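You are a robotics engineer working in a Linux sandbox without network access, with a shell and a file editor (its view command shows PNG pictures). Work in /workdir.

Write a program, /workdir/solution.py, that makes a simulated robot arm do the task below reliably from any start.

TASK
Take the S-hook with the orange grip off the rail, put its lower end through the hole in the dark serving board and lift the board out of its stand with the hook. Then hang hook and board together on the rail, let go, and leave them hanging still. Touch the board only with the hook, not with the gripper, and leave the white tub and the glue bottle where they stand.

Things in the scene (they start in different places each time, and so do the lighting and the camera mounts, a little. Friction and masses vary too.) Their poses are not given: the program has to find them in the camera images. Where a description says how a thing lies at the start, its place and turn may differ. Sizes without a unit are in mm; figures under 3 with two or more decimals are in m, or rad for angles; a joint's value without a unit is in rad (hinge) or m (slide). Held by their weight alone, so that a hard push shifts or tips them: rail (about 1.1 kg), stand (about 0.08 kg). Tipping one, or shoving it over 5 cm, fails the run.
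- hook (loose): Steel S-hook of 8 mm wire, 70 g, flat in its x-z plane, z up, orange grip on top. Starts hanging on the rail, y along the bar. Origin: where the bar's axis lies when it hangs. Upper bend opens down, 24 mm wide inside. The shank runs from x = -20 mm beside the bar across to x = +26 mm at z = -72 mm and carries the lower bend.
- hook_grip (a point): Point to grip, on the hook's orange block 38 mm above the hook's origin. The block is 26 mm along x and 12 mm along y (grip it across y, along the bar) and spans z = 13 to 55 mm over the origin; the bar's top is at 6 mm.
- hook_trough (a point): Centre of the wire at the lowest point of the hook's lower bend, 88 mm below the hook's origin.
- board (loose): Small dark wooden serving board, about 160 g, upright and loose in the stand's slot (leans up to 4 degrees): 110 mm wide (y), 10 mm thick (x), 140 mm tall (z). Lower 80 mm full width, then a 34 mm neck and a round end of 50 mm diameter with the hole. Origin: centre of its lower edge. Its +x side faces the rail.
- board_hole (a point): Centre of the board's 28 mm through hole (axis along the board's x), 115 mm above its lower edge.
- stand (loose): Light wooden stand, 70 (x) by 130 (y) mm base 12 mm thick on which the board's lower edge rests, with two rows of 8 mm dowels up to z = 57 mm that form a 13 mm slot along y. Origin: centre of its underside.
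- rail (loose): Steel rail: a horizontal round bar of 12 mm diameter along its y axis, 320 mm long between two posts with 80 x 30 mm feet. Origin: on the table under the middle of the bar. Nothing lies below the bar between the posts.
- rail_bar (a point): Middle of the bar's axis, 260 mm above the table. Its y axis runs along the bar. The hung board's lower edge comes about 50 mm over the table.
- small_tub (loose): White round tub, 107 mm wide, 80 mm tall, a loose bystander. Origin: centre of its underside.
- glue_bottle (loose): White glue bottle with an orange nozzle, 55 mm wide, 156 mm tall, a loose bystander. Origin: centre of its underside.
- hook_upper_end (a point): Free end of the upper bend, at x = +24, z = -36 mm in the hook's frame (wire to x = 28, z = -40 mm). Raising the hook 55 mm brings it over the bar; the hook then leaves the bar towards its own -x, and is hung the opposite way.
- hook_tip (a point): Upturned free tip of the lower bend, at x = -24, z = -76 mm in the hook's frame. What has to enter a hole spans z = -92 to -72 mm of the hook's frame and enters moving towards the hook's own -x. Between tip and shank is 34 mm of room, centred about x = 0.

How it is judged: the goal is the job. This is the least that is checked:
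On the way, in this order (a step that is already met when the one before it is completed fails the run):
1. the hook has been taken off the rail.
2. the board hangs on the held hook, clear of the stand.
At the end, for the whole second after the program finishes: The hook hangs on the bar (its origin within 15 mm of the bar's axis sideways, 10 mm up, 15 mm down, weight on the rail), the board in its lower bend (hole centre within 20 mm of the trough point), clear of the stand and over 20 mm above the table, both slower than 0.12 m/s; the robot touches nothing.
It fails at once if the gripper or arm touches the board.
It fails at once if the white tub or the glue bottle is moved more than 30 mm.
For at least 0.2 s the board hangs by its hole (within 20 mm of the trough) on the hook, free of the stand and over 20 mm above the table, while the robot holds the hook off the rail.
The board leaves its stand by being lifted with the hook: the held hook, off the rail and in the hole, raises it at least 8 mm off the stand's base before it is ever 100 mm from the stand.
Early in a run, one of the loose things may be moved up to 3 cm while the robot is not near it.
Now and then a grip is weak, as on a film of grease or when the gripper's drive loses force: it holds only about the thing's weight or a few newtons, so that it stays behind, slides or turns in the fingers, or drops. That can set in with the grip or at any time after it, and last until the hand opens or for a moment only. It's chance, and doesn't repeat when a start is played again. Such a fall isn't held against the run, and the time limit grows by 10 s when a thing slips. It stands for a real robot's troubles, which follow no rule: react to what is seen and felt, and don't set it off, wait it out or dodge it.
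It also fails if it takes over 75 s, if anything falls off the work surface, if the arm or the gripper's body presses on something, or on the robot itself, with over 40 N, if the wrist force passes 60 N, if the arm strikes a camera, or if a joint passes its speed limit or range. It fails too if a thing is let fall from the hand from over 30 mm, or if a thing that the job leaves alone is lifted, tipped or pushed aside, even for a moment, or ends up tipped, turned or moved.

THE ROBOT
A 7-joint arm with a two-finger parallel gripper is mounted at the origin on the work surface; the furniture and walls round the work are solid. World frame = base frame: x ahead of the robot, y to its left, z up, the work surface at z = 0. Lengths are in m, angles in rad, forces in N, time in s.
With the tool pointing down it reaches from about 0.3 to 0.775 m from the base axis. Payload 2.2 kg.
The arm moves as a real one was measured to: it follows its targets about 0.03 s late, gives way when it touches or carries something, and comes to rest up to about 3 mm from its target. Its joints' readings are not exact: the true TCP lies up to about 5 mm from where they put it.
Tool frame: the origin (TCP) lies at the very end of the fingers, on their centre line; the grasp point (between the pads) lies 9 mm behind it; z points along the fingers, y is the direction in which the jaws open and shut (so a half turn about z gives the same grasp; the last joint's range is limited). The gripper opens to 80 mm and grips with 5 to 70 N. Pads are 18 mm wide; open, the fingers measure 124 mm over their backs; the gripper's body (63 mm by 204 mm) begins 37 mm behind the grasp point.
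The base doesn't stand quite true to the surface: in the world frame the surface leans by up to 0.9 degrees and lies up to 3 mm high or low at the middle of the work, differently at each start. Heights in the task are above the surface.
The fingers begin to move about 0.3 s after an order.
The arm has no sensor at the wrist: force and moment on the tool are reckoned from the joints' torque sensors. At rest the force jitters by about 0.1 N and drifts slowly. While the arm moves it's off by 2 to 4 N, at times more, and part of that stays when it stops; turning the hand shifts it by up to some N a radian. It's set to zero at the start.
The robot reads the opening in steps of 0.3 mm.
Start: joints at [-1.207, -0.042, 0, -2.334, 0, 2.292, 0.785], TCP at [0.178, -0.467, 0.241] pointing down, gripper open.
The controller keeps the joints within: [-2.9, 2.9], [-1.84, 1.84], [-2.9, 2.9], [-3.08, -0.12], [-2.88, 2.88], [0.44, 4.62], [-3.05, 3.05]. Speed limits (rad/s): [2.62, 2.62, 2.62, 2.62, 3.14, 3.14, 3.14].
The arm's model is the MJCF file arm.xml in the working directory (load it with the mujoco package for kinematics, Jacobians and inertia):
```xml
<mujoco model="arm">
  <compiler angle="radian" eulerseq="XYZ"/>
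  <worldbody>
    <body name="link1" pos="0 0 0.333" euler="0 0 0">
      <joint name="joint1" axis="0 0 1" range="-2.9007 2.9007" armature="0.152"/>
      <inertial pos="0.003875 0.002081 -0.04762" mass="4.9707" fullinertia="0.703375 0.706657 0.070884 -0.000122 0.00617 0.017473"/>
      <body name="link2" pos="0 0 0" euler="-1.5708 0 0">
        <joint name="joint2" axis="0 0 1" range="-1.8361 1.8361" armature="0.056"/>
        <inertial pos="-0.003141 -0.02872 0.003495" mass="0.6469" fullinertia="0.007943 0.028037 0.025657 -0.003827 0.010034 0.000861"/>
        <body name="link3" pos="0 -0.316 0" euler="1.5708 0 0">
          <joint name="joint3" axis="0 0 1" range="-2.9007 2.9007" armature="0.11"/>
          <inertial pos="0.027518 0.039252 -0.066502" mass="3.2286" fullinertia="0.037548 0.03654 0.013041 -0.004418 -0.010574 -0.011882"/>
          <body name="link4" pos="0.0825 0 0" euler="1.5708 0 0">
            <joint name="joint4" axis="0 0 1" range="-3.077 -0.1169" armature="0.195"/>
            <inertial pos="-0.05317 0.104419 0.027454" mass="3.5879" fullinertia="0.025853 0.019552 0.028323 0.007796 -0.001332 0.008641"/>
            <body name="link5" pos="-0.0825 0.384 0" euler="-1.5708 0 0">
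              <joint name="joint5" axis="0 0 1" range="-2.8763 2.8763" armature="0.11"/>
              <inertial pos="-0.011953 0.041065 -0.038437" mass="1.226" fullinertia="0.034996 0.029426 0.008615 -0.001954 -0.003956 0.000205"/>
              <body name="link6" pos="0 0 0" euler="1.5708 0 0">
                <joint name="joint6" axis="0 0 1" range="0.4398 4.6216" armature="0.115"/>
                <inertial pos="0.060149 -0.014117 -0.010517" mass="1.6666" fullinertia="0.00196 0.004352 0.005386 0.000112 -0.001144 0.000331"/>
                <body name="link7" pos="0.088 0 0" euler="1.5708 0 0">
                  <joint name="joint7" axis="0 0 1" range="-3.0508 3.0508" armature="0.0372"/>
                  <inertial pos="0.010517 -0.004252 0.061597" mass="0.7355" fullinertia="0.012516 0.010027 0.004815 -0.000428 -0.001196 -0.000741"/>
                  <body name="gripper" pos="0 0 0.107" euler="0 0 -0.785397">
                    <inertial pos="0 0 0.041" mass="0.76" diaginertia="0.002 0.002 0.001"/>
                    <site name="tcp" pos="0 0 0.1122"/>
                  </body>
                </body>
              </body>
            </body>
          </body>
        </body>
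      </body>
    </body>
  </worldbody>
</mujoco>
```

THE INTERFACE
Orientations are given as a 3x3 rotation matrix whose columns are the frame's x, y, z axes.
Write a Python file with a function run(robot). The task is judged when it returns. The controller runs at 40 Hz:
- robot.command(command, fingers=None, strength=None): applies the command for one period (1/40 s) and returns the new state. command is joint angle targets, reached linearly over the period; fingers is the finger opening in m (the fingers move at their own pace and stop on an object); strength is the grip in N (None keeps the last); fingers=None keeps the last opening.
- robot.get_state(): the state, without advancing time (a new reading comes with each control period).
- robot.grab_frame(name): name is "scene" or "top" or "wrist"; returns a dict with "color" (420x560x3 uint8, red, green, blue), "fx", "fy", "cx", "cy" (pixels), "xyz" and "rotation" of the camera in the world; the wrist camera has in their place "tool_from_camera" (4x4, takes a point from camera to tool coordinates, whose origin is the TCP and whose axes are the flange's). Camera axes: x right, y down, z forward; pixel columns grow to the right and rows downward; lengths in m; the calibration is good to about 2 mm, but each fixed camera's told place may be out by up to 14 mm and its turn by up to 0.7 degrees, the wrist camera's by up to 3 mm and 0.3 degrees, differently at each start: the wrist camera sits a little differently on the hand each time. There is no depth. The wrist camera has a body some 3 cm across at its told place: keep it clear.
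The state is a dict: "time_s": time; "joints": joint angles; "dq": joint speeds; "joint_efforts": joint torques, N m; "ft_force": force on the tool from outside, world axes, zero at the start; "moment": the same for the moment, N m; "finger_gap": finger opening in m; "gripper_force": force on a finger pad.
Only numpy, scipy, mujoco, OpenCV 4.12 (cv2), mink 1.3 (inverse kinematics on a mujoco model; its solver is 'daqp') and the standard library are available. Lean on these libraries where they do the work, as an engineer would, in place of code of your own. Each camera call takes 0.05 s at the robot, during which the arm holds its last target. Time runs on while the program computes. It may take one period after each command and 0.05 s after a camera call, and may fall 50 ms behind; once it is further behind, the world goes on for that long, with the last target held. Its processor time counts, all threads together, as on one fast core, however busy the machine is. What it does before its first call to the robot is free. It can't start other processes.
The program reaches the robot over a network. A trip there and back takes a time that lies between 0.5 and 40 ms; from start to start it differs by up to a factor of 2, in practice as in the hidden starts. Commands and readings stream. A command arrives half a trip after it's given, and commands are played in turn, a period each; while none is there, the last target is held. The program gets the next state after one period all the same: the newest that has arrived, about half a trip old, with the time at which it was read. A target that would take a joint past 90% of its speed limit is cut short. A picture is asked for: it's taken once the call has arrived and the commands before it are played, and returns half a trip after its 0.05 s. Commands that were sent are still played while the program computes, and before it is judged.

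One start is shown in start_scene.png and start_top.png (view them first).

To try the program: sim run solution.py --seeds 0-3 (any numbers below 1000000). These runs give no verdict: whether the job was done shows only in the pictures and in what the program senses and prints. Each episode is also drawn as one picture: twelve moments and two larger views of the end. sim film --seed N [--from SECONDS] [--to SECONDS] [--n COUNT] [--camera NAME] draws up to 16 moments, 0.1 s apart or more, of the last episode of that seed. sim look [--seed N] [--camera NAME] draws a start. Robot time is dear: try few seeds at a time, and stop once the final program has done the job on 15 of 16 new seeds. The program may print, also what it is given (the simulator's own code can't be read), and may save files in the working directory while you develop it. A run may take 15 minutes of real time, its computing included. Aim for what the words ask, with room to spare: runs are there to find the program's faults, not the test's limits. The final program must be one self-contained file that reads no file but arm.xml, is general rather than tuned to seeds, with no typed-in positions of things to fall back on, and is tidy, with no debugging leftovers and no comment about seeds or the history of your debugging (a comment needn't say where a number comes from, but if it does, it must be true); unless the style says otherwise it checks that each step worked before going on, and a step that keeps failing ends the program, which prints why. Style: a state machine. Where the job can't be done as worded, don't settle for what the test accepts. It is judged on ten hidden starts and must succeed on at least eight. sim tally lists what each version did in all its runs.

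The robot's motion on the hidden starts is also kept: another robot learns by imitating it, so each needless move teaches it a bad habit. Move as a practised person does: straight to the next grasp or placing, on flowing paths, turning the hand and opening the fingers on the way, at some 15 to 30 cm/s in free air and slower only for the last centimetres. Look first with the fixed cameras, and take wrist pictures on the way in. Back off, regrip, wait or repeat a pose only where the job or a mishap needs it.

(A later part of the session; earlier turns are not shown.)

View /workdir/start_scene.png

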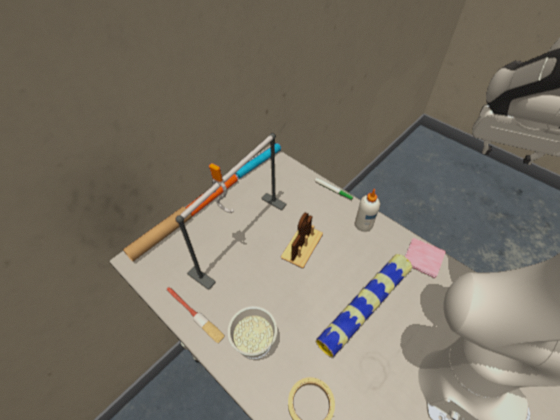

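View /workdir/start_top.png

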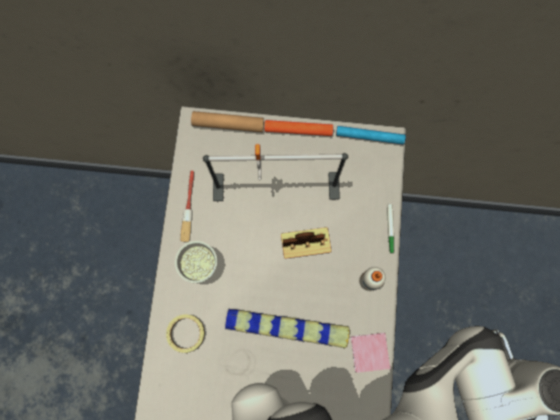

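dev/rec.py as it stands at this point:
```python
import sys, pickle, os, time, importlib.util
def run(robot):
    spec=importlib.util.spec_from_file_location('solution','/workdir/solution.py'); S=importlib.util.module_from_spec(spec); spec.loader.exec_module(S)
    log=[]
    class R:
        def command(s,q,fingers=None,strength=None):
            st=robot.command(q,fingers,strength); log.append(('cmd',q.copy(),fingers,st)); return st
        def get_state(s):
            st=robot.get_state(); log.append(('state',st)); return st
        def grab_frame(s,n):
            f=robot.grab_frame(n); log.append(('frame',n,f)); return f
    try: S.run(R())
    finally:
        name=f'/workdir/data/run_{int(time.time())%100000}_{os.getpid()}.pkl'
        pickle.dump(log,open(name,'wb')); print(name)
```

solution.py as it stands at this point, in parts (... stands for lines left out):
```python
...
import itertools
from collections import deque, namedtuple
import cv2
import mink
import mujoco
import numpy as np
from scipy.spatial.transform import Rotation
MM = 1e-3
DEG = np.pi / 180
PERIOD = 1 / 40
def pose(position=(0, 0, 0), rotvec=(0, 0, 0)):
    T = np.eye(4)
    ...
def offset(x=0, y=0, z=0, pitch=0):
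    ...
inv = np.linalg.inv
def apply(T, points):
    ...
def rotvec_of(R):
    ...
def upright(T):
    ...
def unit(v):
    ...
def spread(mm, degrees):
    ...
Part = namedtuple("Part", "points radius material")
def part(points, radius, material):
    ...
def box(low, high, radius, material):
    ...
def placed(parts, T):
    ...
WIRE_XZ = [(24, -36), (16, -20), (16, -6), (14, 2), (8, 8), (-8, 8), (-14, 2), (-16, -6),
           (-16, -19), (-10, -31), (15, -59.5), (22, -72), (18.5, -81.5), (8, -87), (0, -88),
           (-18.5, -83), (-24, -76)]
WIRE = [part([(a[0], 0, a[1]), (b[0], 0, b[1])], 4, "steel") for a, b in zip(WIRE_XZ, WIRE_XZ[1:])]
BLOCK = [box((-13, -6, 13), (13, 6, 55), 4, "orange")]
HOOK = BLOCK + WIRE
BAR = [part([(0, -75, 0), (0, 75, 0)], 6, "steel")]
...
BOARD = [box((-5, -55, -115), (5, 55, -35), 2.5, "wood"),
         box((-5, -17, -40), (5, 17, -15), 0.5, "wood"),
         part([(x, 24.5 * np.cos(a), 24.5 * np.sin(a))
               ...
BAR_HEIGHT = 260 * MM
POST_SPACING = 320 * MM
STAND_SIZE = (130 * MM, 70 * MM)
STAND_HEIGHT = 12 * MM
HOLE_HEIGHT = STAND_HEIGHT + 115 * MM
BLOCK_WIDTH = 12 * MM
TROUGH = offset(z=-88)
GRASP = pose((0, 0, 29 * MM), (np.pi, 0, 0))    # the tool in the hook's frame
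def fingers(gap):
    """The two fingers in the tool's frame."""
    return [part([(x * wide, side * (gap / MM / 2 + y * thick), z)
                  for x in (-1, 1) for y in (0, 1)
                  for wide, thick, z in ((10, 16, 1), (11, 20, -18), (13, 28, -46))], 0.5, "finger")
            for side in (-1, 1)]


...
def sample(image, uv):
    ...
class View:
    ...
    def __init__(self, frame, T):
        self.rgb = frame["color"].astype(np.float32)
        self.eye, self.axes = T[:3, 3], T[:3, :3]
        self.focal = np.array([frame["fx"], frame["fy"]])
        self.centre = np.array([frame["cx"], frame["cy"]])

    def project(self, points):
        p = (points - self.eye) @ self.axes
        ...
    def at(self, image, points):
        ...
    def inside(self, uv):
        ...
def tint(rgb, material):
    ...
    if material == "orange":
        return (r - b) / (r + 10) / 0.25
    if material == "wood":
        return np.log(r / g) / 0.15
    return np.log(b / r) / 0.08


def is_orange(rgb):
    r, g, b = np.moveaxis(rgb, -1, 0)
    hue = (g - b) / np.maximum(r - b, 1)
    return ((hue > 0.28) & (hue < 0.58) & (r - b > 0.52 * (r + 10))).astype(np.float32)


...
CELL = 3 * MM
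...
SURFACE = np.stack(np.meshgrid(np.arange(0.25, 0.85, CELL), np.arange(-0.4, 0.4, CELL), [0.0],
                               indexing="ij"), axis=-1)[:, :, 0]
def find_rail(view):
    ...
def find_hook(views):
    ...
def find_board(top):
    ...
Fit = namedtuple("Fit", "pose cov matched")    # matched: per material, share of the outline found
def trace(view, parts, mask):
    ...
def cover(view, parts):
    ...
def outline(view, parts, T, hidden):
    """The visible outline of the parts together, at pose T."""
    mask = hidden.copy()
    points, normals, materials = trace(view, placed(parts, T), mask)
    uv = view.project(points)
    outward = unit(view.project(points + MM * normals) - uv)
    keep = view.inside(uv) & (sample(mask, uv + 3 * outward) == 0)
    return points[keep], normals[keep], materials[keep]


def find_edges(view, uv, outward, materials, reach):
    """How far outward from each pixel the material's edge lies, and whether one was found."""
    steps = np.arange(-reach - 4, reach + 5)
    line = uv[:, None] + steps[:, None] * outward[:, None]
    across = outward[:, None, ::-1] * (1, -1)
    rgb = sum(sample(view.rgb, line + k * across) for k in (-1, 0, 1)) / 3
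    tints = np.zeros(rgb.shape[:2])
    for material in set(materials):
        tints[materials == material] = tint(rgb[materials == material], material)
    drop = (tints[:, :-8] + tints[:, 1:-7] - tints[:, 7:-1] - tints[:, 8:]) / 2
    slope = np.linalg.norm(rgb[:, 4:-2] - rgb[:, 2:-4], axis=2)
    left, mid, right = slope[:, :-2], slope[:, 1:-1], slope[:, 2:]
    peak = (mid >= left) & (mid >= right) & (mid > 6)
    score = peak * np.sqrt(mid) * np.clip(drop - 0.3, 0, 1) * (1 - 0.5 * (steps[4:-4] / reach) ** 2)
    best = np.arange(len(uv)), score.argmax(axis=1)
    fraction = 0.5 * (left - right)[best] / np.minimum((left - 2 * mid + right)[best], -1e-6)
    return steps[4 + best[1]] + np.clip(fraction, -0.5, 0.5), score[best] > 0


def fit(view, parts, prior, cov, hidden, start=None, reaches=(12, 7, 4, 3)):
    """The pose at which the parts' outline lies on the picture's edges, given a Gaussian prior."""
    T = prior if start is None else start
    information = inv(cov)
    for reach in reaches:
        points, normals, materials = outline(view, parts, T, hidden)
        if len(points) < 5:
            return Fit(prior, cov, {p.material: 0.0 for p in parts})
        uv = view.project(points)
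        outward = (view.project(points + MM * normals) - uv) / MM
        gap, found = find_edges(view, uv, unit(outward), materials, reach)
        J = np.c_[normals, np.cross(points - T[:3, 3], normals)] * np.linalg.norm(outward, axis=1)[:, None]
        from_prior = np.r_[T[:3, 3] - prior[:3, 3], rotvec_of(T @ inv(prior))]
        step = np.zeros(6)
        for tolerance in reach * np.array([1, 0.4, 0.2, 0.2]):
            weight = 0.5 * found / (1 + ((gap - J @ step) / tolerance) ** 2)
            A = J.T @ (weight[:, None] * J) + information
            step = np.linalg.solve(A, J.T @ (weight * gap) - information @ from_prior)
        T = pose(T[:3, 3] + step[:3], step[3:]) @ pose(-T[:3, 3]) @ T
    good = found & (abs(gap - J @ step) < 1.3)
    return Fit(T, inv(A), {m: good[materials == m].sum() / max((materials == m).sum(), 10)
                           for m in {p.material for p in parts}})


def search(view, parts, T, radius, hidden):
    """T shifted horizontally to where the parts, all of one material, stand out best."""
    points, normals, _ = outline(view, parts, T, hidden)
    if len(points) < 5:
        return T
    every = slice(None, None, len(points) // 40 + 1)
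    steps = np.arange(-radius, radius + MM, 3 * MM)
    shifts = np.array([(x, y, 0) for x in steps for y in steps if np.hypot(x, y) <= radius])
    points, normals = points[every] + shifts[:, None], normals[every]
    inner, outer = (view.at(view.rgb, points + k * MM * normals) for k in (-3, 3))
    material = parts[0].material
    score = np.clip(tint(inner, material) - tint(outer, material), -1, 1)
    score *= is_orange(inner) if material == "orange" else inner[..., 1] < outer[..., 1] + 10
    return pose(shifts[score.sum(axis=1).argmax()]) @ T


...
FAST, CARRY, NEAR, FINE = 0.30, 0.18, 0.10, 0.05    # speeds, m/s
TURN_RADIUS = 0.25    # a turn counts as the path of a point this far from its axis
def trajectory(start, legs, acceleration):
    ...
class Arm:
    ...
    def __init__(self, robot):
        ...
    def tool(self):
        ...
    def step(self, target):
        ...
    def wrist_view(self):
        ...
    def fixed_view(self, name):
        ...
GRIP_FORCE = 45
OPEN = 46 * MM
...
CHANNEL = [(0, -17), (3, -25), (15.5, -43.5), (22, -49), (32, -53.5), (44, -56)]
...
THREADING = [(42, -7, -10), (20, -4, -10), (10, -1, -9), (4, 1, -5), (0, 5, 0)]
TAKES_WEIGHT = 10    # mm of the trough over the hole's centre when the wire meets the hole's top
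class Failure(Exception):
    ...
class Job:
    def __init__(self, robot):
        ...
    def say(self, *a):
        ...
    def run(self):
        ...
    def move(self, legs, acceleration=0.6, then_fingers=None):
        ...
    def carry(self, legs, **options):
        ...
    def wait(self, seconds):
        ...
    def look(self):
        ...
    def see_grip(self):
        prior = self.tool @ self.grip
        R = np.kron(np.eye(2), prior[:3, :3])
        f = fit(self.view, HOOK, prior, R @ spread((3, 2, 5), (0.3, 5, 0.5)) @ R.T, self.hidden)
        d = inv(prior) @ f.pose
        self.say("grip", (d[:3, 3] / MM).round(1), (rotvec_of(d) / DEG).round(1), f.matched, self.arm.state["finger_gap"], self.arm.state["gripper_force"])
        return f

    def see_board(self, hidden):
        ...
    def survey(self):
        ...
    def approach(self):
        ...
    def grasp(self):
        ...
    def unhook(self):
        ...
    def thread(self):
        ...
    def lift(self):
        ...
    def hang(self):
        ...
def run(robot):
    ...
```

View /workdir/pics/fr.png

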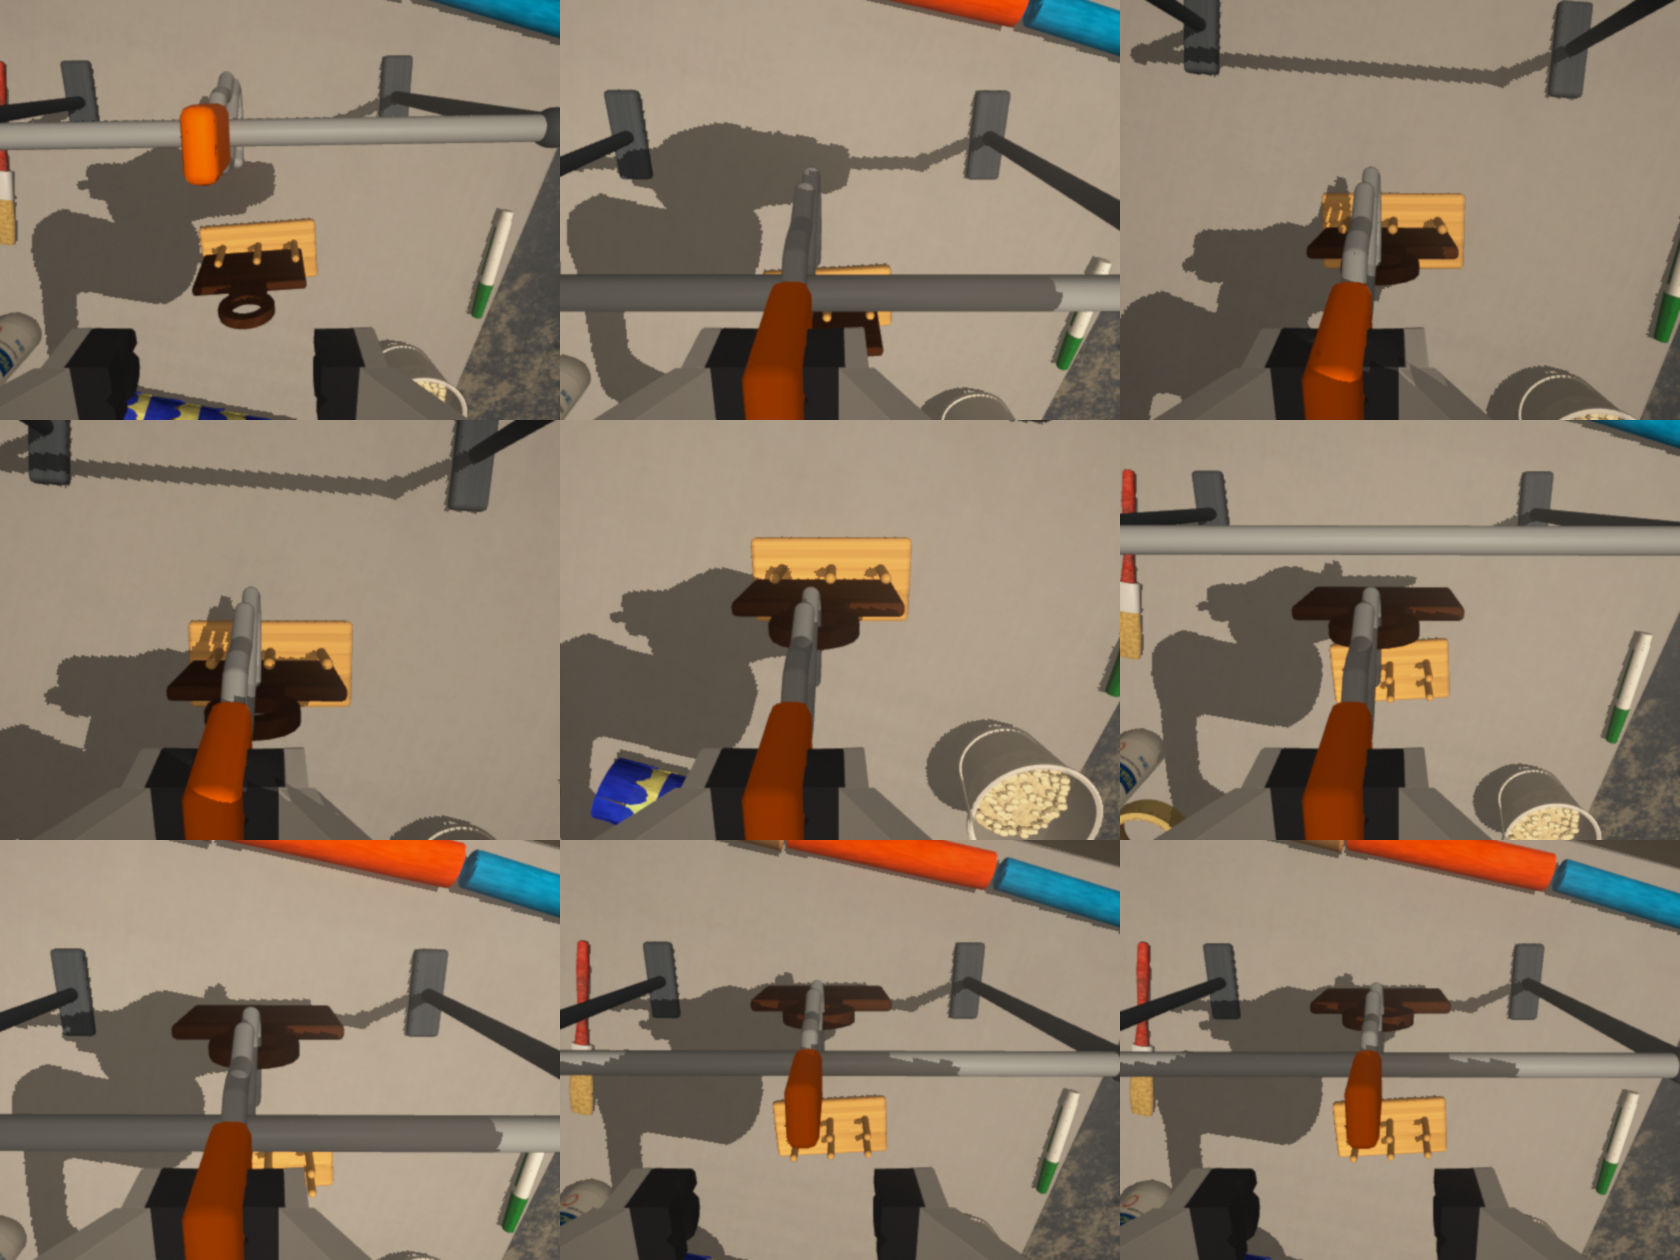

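```bash
cd /workdir; python - <<'E'
s=open('solution.py').read()
s=s.replace('''        self.centre = np.array([frame["cx"], frame["cy"]])
''','''        self.centre = np.array([frame["cx"], frame["cy"]])
        r, g, _ = np.log(self.rgb[::8, ::8] + 4).reshape(-1, 3).T
        self.table_redness, self.table_green = np.median(r - g), np.percentile(g, 75)
''')
a=s.index("def tint("); b=s.index("def is_orange")
s=s[:a].rstrip('\n')+'''

    def tint(self, rgb, material):
        """A colour measure, little changed by shade, that is higher by about 1 or more on the
        material than on what lies around it."""
        r, g, b = np.moveaxis(rgb, -1, 0) + 4
        if material == "orange":
            return (r - b) / (r + 10) / 0.25
        if material == "wood":
            brown = np.clip((np.log(r / g) - self.table_redness) / 0.15, 0, 1)
            return brown * (0.5 + self.table_green - np.log(g))
        return np.log(b / r) / 0.08


'''+s[b:]
s=s.replace("= tint(rgb[","= view.tint(rgb[").replace("np.clip(tint(inner, material) - tint(outer, material), -1, 1)","np.clip(view.tint(inner, material) - view.tint(outer, material), -1, 1)")
s=s.replace("((10, 16, 1), (11, 20, -18), (13, 28, -46))","((9, 15, 0), (9.5, 20, -18), (11, 28, -46))")
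s=s.replace('''(0.3, 5, 0.5)) @ R.T, self.hidden)''','''(0.3, 5, 0.5)) @ R.T, cover(self.view, placed(fingers(self.arm.state["finger_gap"])[1:], self.tool)))''')
s=s.replace("good[materials == m].sum() / max((materials == m).sum(), 10)","round(float(good[materials == m].sum() / max((materials == m).sum(), 10)), 2)")
open('solution.py','w').write(s)
E
cat > dev/replay.py <<'E'
"""Feed a recorded run to solution.py again and draw every outline fit."""
import sys,pickle,cv2,numpy as np,time
sys.path.insert(0,'/workdir'); import solution as S
np.set_printoptions(suppress=True)
def replay(path,out=None):
    log=pickle.load(open(path,'rb')); tiles={}
    class R:
        i=0; st=log[0][-1]
        def command(s,q,f=None,g=None):
            if s.i<len(log) and log[s.i][0]!='frame': s.st=log[s.i][-1]; s.i+=1
            return s.st
        def get_state(s):
            if s.i<len(log) and log[s.i][0]=='state': s.st=log[s.i][-1]; s.i+=1
            return s.st
        def grab_frame(s,n):
            while not(log[s.i][0]=='frame' and log[s.i][1]==n): s.i+=1
            s.i+=1; return log[s.i-1][2]
    f0=S.fit
    def fit(view,parts,prior,cov,hidden,*a,**k):
        f=f0(view,parts,prior,cov,hidden,*a,**k)
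        if len(parts)==1 and parts[0].material=='orange': return f
        im=tiles.setdefault(id(view),(view,cv2.resize(view.rgb.astype(np.uint8)[...,::-1],None,fx=2,fy=2,interpolation=cv2.INTER_CUBIC)))[1]
        P,N,M=S.outline(view,parts,f.pose,hidden)
        if len(P)>4:
            uv=view.project(P); g,ok=S.find_edges(view,uv,S.unit(view.project(P+1e-3*N)-uv),M,3)
            for p,a,b in zip(uv,g,ok): cv2.circle(im,tuple(np.round(p*2+.5).astype(int)),2,(0,255,0) if b and abs(a)<1.3 else (0,0,255) if b else (255,0,0),-1)
        return f
    S.fit=fit
    try: S.run(R())
    except IndexError: print('log ended')
    finally: S.fit=f0
    ims=[t[1][120:,240:840] for t in tiles.values()]
    while len(ims)%3: ims.append(ims[0]*0)
    if out: cv2.imwrite(out,np.vstack([np.hstack(ims[i:i+3]) for i in range(0,len(ims),3)]))
if __name__=='__main__':
    for p in sys.argv[1:]: print(p); replay(p,'/workdir/pics/rp.png')
E
python dev/replay.py data/run_16004_1387.pkl
```

View /workdir/pics/rp.png

```text
data/run_16004_1387.pkl
0.00 survey
0.00 approach
3.70 hook [ 16.4 -17.3  -1.1] [0.2 3.3 0.8] {'orange': 1.0, 'steel': 0.67}
3.70 board [ 11.8 -13.   -2.2] [0.1 0.7 0.3] {'wood': 0.94}
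3.70 grasp
5.51 grip [-0.7  1.2  0.8] [-0.5  0.1  0.1] {'orange': 1.0, 'steel': 0.74} 0.011699999999999999 44.673346281051636
5.51 unhook
8.31 grip [ 0.1  0.  -0.2] [-0.1 -0.4 -0.2] {'orange': 1.0, 'steel': 0.87} 0.011699999999999999 44.673065543174744
8.31 board [-0.2 -1.   1.8] [-0.2 -0.2 -0.1] {'wood': 0.81}
8.31 thread
9.26 grip [-0.3  0.2 -1. ] [-0.1 -0.7 -0.2] {'orange': 1.0, 'steel': 0.76} 0.011699999999999999 44.673619866371155
9.26 board [-0.6  0.  -0.5] [0.1 0.  0. ] {'wood': 0.82}
11.29 grip [-0.3  0.1 -0.7] [-0.1 -0.4 -0. ] {'orange': 0.94, 'steel': 0.76} 0.011699999999999999 44.67318534851074
11.29 board [-1.7  0.5  4.7] [-0.1 -0.2  0. ] {'wood': 0.93}
11.29 lift
13.44 grip [-0.3  0.1 -0.8] [-0.1 -0.3 -0.1] {'orange': 0.94, 'steel': 0.79} 0.011699999999999999 44.67312812805176
13.44 bar [ 0.7 -0.2  0.1] [-0.  -0.  -0.1] {'steel': 0.79}
13.44 hang
15.52 grip [-0.5  0.2 -1. ] [-0.1 -0.4 -0. ] {'orange': 1.0, 'steel': 0.74} 0.011699999999999999 44.6733695268631
```

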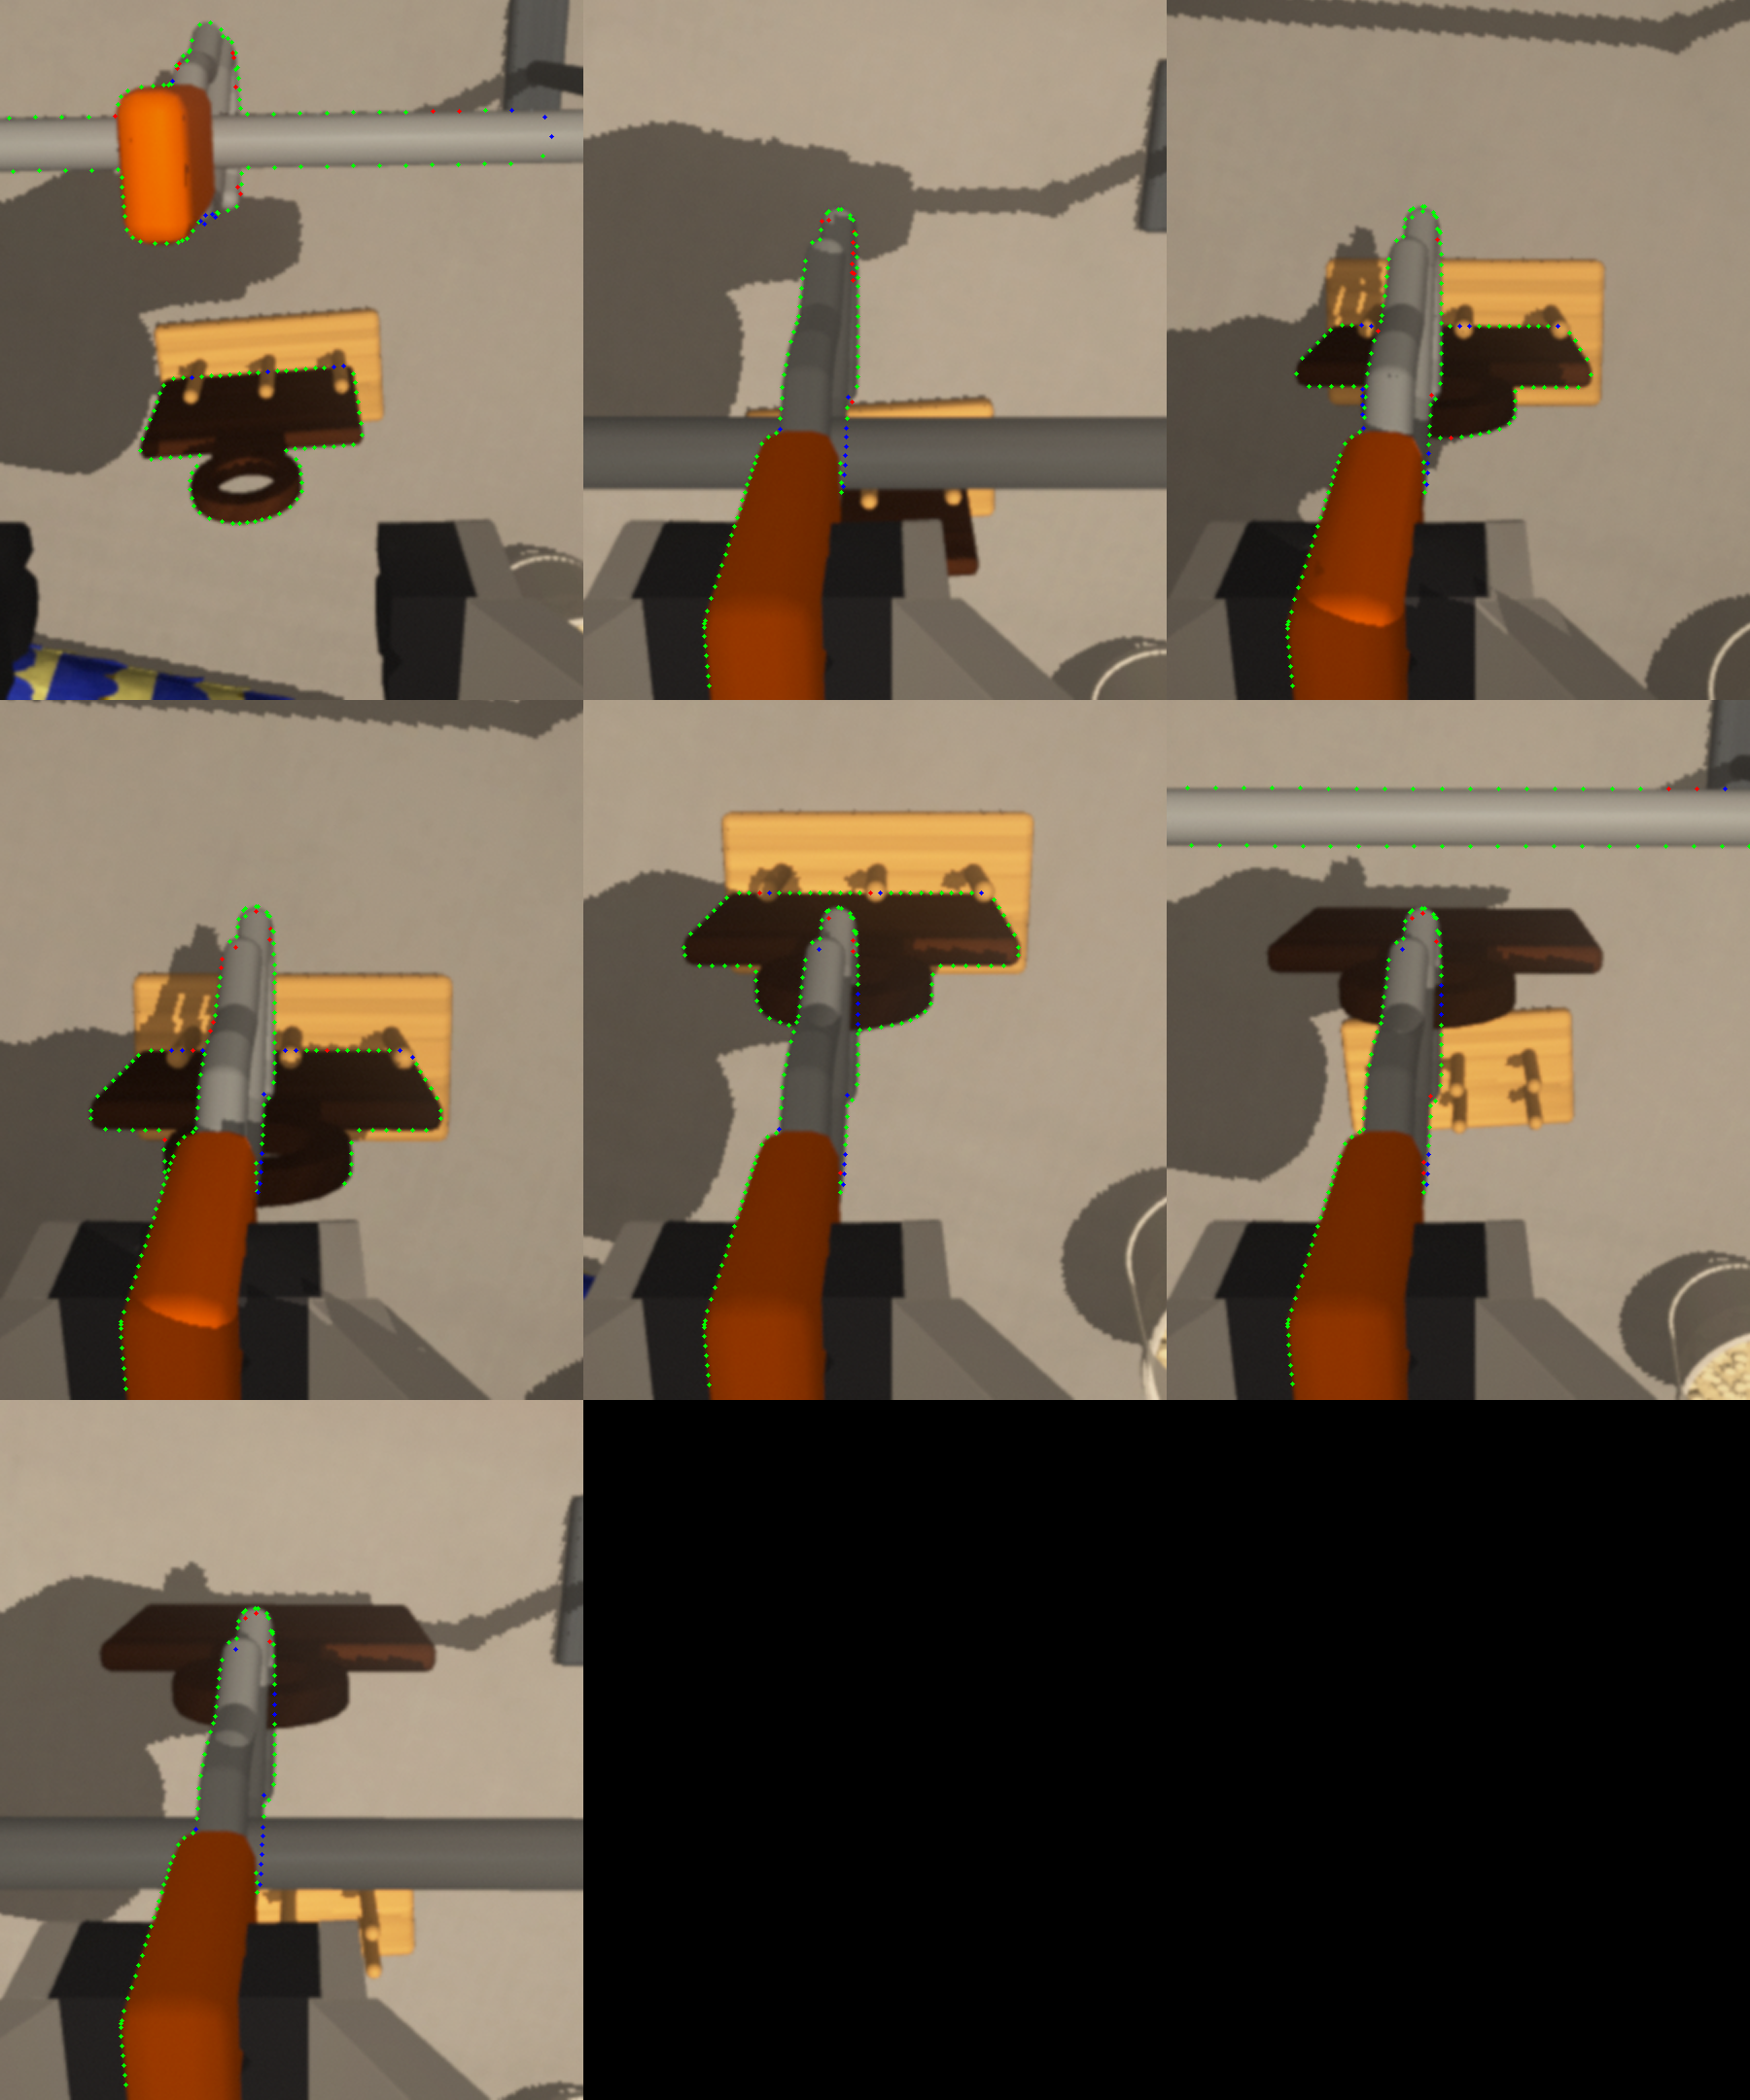

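```bash
cd /workdir; python - <<'E'
s=open('solution.py').read()
s=s.replace('''    keep = view.inside(uv) & (sample(mask, uv + 3 * outward) == 0)
''','''    beside = uv + 3 * outward
    # Seen from above, the block lies in front of the steel.
    covered = np.where(materials == "orange", sample(hidden, beside), sample(mask, beside))
    keep = view.inside(uv) & (covered == 0)
''')
open('solution.py','w').write(s)
E
python dev/replay.py data/run_16004_1387.pkl | grep -E "grip|hook "; sim run dev/rec.py --seeds 4-9 | grep -vE " (survey|approach|grasp|unhook|thread|lift|hang)$"
```

```text
3.70 hook [ 16.2 -17.1  -2.1] [0.1 3.2 0.8] {'orange': 1.0, 'steel': 0.69}
5.51 grip [-1.   1.1  1.1] [-0.5 -0.1  0.1] {'orange': 0.97, 'steel': 0.75} 0.011699999999999999 44.673346281051636
8.31 grip [-0.1  0.1 -0.4] [-0.1 -0.5 -0.1] {'orange': 0.95, 'steel': 0.83} 0.011699999999999999 44.673065543174744
9.26 grip [-0.2  0.1 -0.8] [-0.1 -0.6 -0.1] {'orange': 1.0, 'steel': 0.76} 0.011699999999999999 44.673619866371155
11.29 grip [-0.2  0.1 -0.5] [-0.1 -0.3 -0. ] {'orange': 0.9, 'steel': 0.79} 0.011699999999999999 44.67318534851074
13.44 grip [-0.3  0.1 -0.7] [-0.1 -0.3 -0.1] {'orange': 0.9, 'steel': 0.77} 0.011699999999999999 44.67312812805176
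15.52 grip [-0.4  0.1 -0.8] [-0.1 -0.3  0. ] {'orange': 1.0, 'steel': 0.74} 0.011699999999999999 44.6733695268631
seed 4: ran (20.37 s, 0.23 s of it while the program computed)
  peaks (forces smoothed over 0.04 s; joint_speed as a share of its limit): {'wrist_N': 3.32, 'joint_speed': 0.32}
  printed:
    3.30 hook [23.7 -0.8 -1. ] [-0.1  3.2  1.1] {'steel': 0.66, 'orange': 0.98}
    3.30 board [15.1 -4.4  0.1] [-0.1  0.3  0.2] {'wood': 0.8}
    5.17 grip [-1.3 -0.3 -0. ] [-0.2 -0.6  0.4] {'steel': 0.77, 'orange': 0.97} 0.011699999999999999 44.967827796936035
    9.04 grip [0.1 0.  0.2] [ 0.1  0.  -0.2] {'steel': 0.74, 'orange': 0.97} 0.011699999999999999 44.96802628040314
    9.04 board [0.1 1.4 0.3] [0.1 0.1 0.7] {'wood': 0.89}
    9.99 grip [-0.1  0.1 -0.2] [ 0.  -0.1 -0.1] {'steel': 0.81, 'orange': 1.0} 0.011699999999999999 44.96801733970642
    9.99 board [-0.5 -0.   0.1] [-0.  0.  0.] {'wood': 0.86}
    12.02 grip [-0.3  0.1 -0.4] [-0.  -0.   0.1] {'steel': 0.72, 'orange': 0.97} 0.011699999999999999 44.968069195747375
    12.02 board [-2.4  0.5  6.9] [-0.2 -0.2 -0.2] {'wood': 0.93}
    15.32 grip [-0.3  0.  -0.5] [-0.   0.   0.1] {'steel': 0.74, 'orange': 0.95} 0.011699999999999999 44.968069195747375
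    15.32 bar [ 0.9 -0.  -0.1] [-0.   0.  -0.2] {'steel': 0.82}
    17.39 grip [-0.3  0.  -0.5] [-0.  -0.1  0.1] {'steel': 0.68, 'orange': 1.0} 0.011699999999999999 44.96794402599335
    /workdir/data/run_16121_1470.pkl
seed 5: ran (17.78 s, 0.39 s of it while the program computed)
  peaks (forces smoothed over 0.04 s; joint_speed as a share of its limit): {'wrist_N': 3.76, 'joint_speed': 0.29}
  printed:
    3.44 hook [11.3 -1.6 -1.7] [0.8 2.8 0.9] {'orange': 0.98, 'steel': 0.85}
    3.44 board [11.3  9.9 -2.6] [ 0.8  0.1 -0.2] {'wood': 0.88}
    5.27 grip [-1.5 -0.7 -0.6] [ 0.  -0.4 -0. ] {'orange': 1.0, 'steel': 0.68} 0.011699999999999999 44.98253524303436
    7.84 grip [-0.4  0.1 -0.5] [ 0.   0.2 -0. ] {'orange': 1.0, 'steel': 0.73} 0.011699999999999999 44.98246371746063
    7.84 board [-0.8 -0.3  0.4] [ 0.  -0.2 -0.1] {'wood': 0.91}
    8.79 grip [-0.5  0.1 -0.6] [0.  0.2 0. ] {'orange': 1.0, 'steel': 0.77} 0.011699999999999999 44.9824583530426
    8.79 board [-0.4 -0.3  0.1] [0.  0.  0.1] {'wood': 0.88}
    10.87 grip [-0.1  0.1 -0.3] [ 0.  -0.1 -0.1] {'orange': 1.0, 'steel': 0.73} 0.011699999999999999 44.98240828514099
    10.87 board [-0.8  0.   7. ] [1.  0.5 0. ] {'wood': 0.94}
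    12.62 grip [-0.2  0.1 -0.4] [ 0.  -0.1 -0.1] {'orange': 1.0, 'steel': 0.68} 0.011699999999999999 44.982383251190186
    12.62 bar [1.6 0.2 0.2] [ 0. -0.  0.] {'steel': 0.84}
    14.69 grip [-0.1  0.1 -0.2] [ 0.  -0.1 -0.1] {'orange': 1.0, 'steel': 0.67} 0.011699999999999999 44.982306361198425
    /workdir/data/run_16115_1472.pkl
seed 6: ran (18.9 s, 0.33 s of it while the program computed)
  peaks (forces smoothed over 0.04 s; joint_speed as a share of its limit): {'wrist_N': 3.39, 'joint_speed': 0.28}
  printed:
    3.33 hook [ 2.7 -4.3  2.1] [0.1 3.3 0.4] {'steel': 0.79, 'orange': 1.0}
    3.33 board [ 7.4 12.8  1.6] [ 0.   0.4 -0.2] {'wood': 0.95}
    5.09 grip [-1.4 -0.8  0.3] [-0.   0.1  0.1] {'steel': 0.69, 'orange': 1.0} 0.011699999999999999 44.98567342758179
    8.27 grip [0.3 0.  0.2] [ 0.1 -0.5 -0.1] {'steel': 0.74, 'orange': 1.0} 0.011699999999999999 44.98553395271301
    8.27 board [-0.9 -1.6  0.8] [ 0.2 -0.1 -0.3] {'wood': 0.93}
    9.22 grip [0.4 0.  0.2] [ 0.1 -0.6 -0. ] {'steel': 0.76, 'orange': 0.97} 0.011699999999999999 44.98548209667206
    9.22 board [0.1 0.2 1.4] [0.  0.2 0.1] {'wood': 0.9}
    11.24 grip [0.2 0.  0.1] [ 0.  -0.4  0.1] {'steel': 0.71, 'orange': 1.0} 0.011699999999999999 44.98602032661438
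    11.24 board [-0.9  0.9  5.7] [-0.6  0.1  0. ] {'wood': 0.96}
    13.78 grip [ 0.3 -0.   0.2] [ 0.  -0.3  0.1] {'steel': 0.69, 'orange': 1.0} 0.011699999999999999 44.98559832572937
    13.78 bar [1.8 0.3 0.1] [ 0.  -0.  -0.2] {'steel': 0.82}
    15.85 grip [0.2 0.  0.1] [ 0.  -0.4  0.1] {'steel': 0.67, 'orange': 1.0} 0.011699999999999999 44.985512495040894
    /workdir/data/run_16118_1475.pkl
seed 7: ran (18.44 s, 0.18 s of it while the program computed)
  peaks (forces smoothed over 0.04 s; joint_speed as a share of its limit): {'wrist_N': 3.31, 'joint_speed': 0.25}
  printed:
    3.53 hook [12.9 -2.   2.7] [0.7 2.4 1.2] {'orange': 1.0, 'steel': 0.55}
    3.53 board [-0.4 -1.2 -1. ] [ 1.2 -0.3  0. ] {'wood': 0.87}
    5.32 grip [0.2 0.3 2.4] [-0.6 -0.3  0.1] {'orange': 0.97, 'steel': 0.79} 0.011699999999999999 44.71008002758026
    8.22 grip [-0.4  0.1 -0.7] [-0.1 -0.   0.1] {'orange': 1.0, 'steel': 0.79} 0.011699999999999999 44.7096848487854
    8.22 board [ 0.9 -0.2  2.2] [-0.3  0.1  0.1] {'wood': 0.84}
    9.17 grip [-0.5  0.1 -0.9] [-0.1 -0.1  0.1] {'orange': 0.97, 'steel': 0.77} 0.011699999999999999 44.709309339523315
    9.17 board [-0.3 -0.   0.3] [ 0.   0.1 -0. ] {'wood': 0.9}
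    11.19 grip [-0.5  0.1 -0.8] [-0.1 -0.1  0. ] {'orange': 0.97, 'steel': 0.74} 0.011699999999999999 44.70866024494171
    11.19 board [-1.5 -0.2  5.5] [ 0.7 -0.  -0.2] {'wood': 0.92}
    13.39 grip [-0.5  0.1 -0.8] [-0.1 -0.  -0. ] {'orange': 1.0, 'steel': 0.75} 0.011699999999999999 44.70982789993286
    13.39 bar [ 0.3  0.  -0. ] [-0.   0.  -0.1] {'steel': 0.59}
    15.47 grip [-0.6  0.2 -1.1] [-0.1 -0.1  0.1] {'orange': 1.0, 'steel': 0.7} 0.011699999999999999 44.70967411994934
    /workdir/data/run_16118_1478.pkl
seed 8: ran (18.98 s, 0.05 s of it while the program computed)
  peaks (forces smoothed over 0.04 s; joint_speed as a share of its limit): {'wrist_N': 3.02, 'joint_speed': 0.27}
  printed:
    3.52 hook [ 9.4  3.2 -1.4] [-0.2  2.9 -0.8] {'orange': 0.98, 'steel': 0.74}
    3.52 board [ 2.3  4.  -2.4] [-0.1  0.3  0.1] {'wood': 0.91}
    5.28 grip [-0.8  0.7  1.4] [-0.5 -0.3  0.1] {'orange': 0.97, 'steel': 0.78} 0.011699999999999999 44.885255098342896
    8.43 grip [-0.2  0.  -0.3] [-0.1 -0.1 -0.2] {'orange': 0.97, 'steel': 0.78} 0.011699999999999999 44.885090589523315
    8.43 board [-0.2  0.2  1.2] [ 0.  -0.2 -0.1] {'wood': 0.93}
    9.38 grip [-0.6  0.1 -0.8] [-0.1  0.1 -0.2] {'orange': 0.95, 'steel': 0.81} 0.011699999999999999 44.88484561443329
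    9.38 board [-0.3 -0.1  0.4] [0.  0.1 0. ] {'wood': 0.89}
    11.41 grip [-0.4  0.1 -0.6] [-0.  -0.  -0.2] {'orange': 0.97, 'steel': 0.7} 0.011699999999999999 44.885106682777405
    11.41 board [-1.4 -0.7  5.9] [ 0.8 -0.1 -0.1] {'wood': 0.92}
    13.93 grip [-0.3  0.1 -0.5] [-0.1  0.   0. ] {'orange': 0.97, 'steel': 0.75} 0.011699999999999999 44.88531053066254
    13.93 bar [0.8 0.2 0.3] [ 0.   0.  -0.2] {'steel': 0.79}
    16.01 grip [-0.6  0.1 -1. ] [-0.1 -0.1  0. ] {'orange': 0.97, 'steel': 0.75} 0.011699999999999999 44.885233640670776
    /workdir/data/run_16165_1505.pkl
seed 9: ran (20.02 s, 0.11 s of it while the program computed)
  peaks (forces smoothed over 0.04 s; joint_speed as a share of its limit): {'wrist_N': 3.85, 'joint_speed': 0.24}
  printed:
    3.56 hook [ 11.7 -10.6  -1.6] [-0.2  2.7 -0. ] {'steel': 0.75, 'orange': 0.98}
    3.56 board [-1.  -1.7 -0.1] [ 0.1  0.1 -0. ] {'wood': 0.81}
    5.34 grip [-1.4 -1.1 -0.4] [ 0.2 -0.4  0.2] {'steel': 0.54, 'orange': 1.0} 0.011699999999999999 44.938350319862366
    8.99 grip [-0. -0.  0.] [ 0. -0. -0.] {'steel': 0.69, 'orange': 1.0} 0.011699999999999999 44.93820548057556
    8.99 board [-0.1 -2.2  0.6] [-0.7 -0.1  0.2] {'wood': 0.86}
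    9.94 grip [ 0.  -0.   0.2] [ 0.  0. -0.] {'steel': 0.67, 'orange': 0.97} 0.011699999999999999 44.938563108444214
    9.94 board [-2.  -0.2 -0.4] [-0.3 -0.7 -0.8] {'wood': 0.74}
    11.97 grip [-0.2  0.  -0.3] [0.  0.1 0.1] {'steel': 0.68, 'orange': 1.0} 0.011699999999999999 44.93808209896088
    11.97 board [-0.4 -0.3  7.3] [0.9 0.6 0.7] {'wood': 0.95}
    14.97 grip [-0.1  0.   0. ] [0.  0.2 0. ] {'steel': 0.65, 'orange': 1.0} 0.011699999999999999 44.93852734565735
    14.97 bar [ 1.4 -0.4  0.2] [-0.  -0.  -0.2] {'steel': 0.8}
    17.05 grip [-0.1  0.   0. ] [0.1 0.2 0. ] {'steel': 0.64, 'orange': 1.0} 0.011699999999999999 44.938278794288635
    /workdir/data/run_16171_1508.pkl
seed 4 drawn, picture: /workdir/pics/film_20_4.png
seed 5 drawn, picture: /workdir/pics/film_20_5.png
seed 6 drawn, picture: /workdir/pics/film_20_6.png
seed 7 drawn, picture: /workdir/pics/film_20_7.png
seed 8 drawn, picture: /workdir/pics/film_20_8.png
seed 9 drawn, picture: /workdir/pics/film_20_9.png
6 run
```

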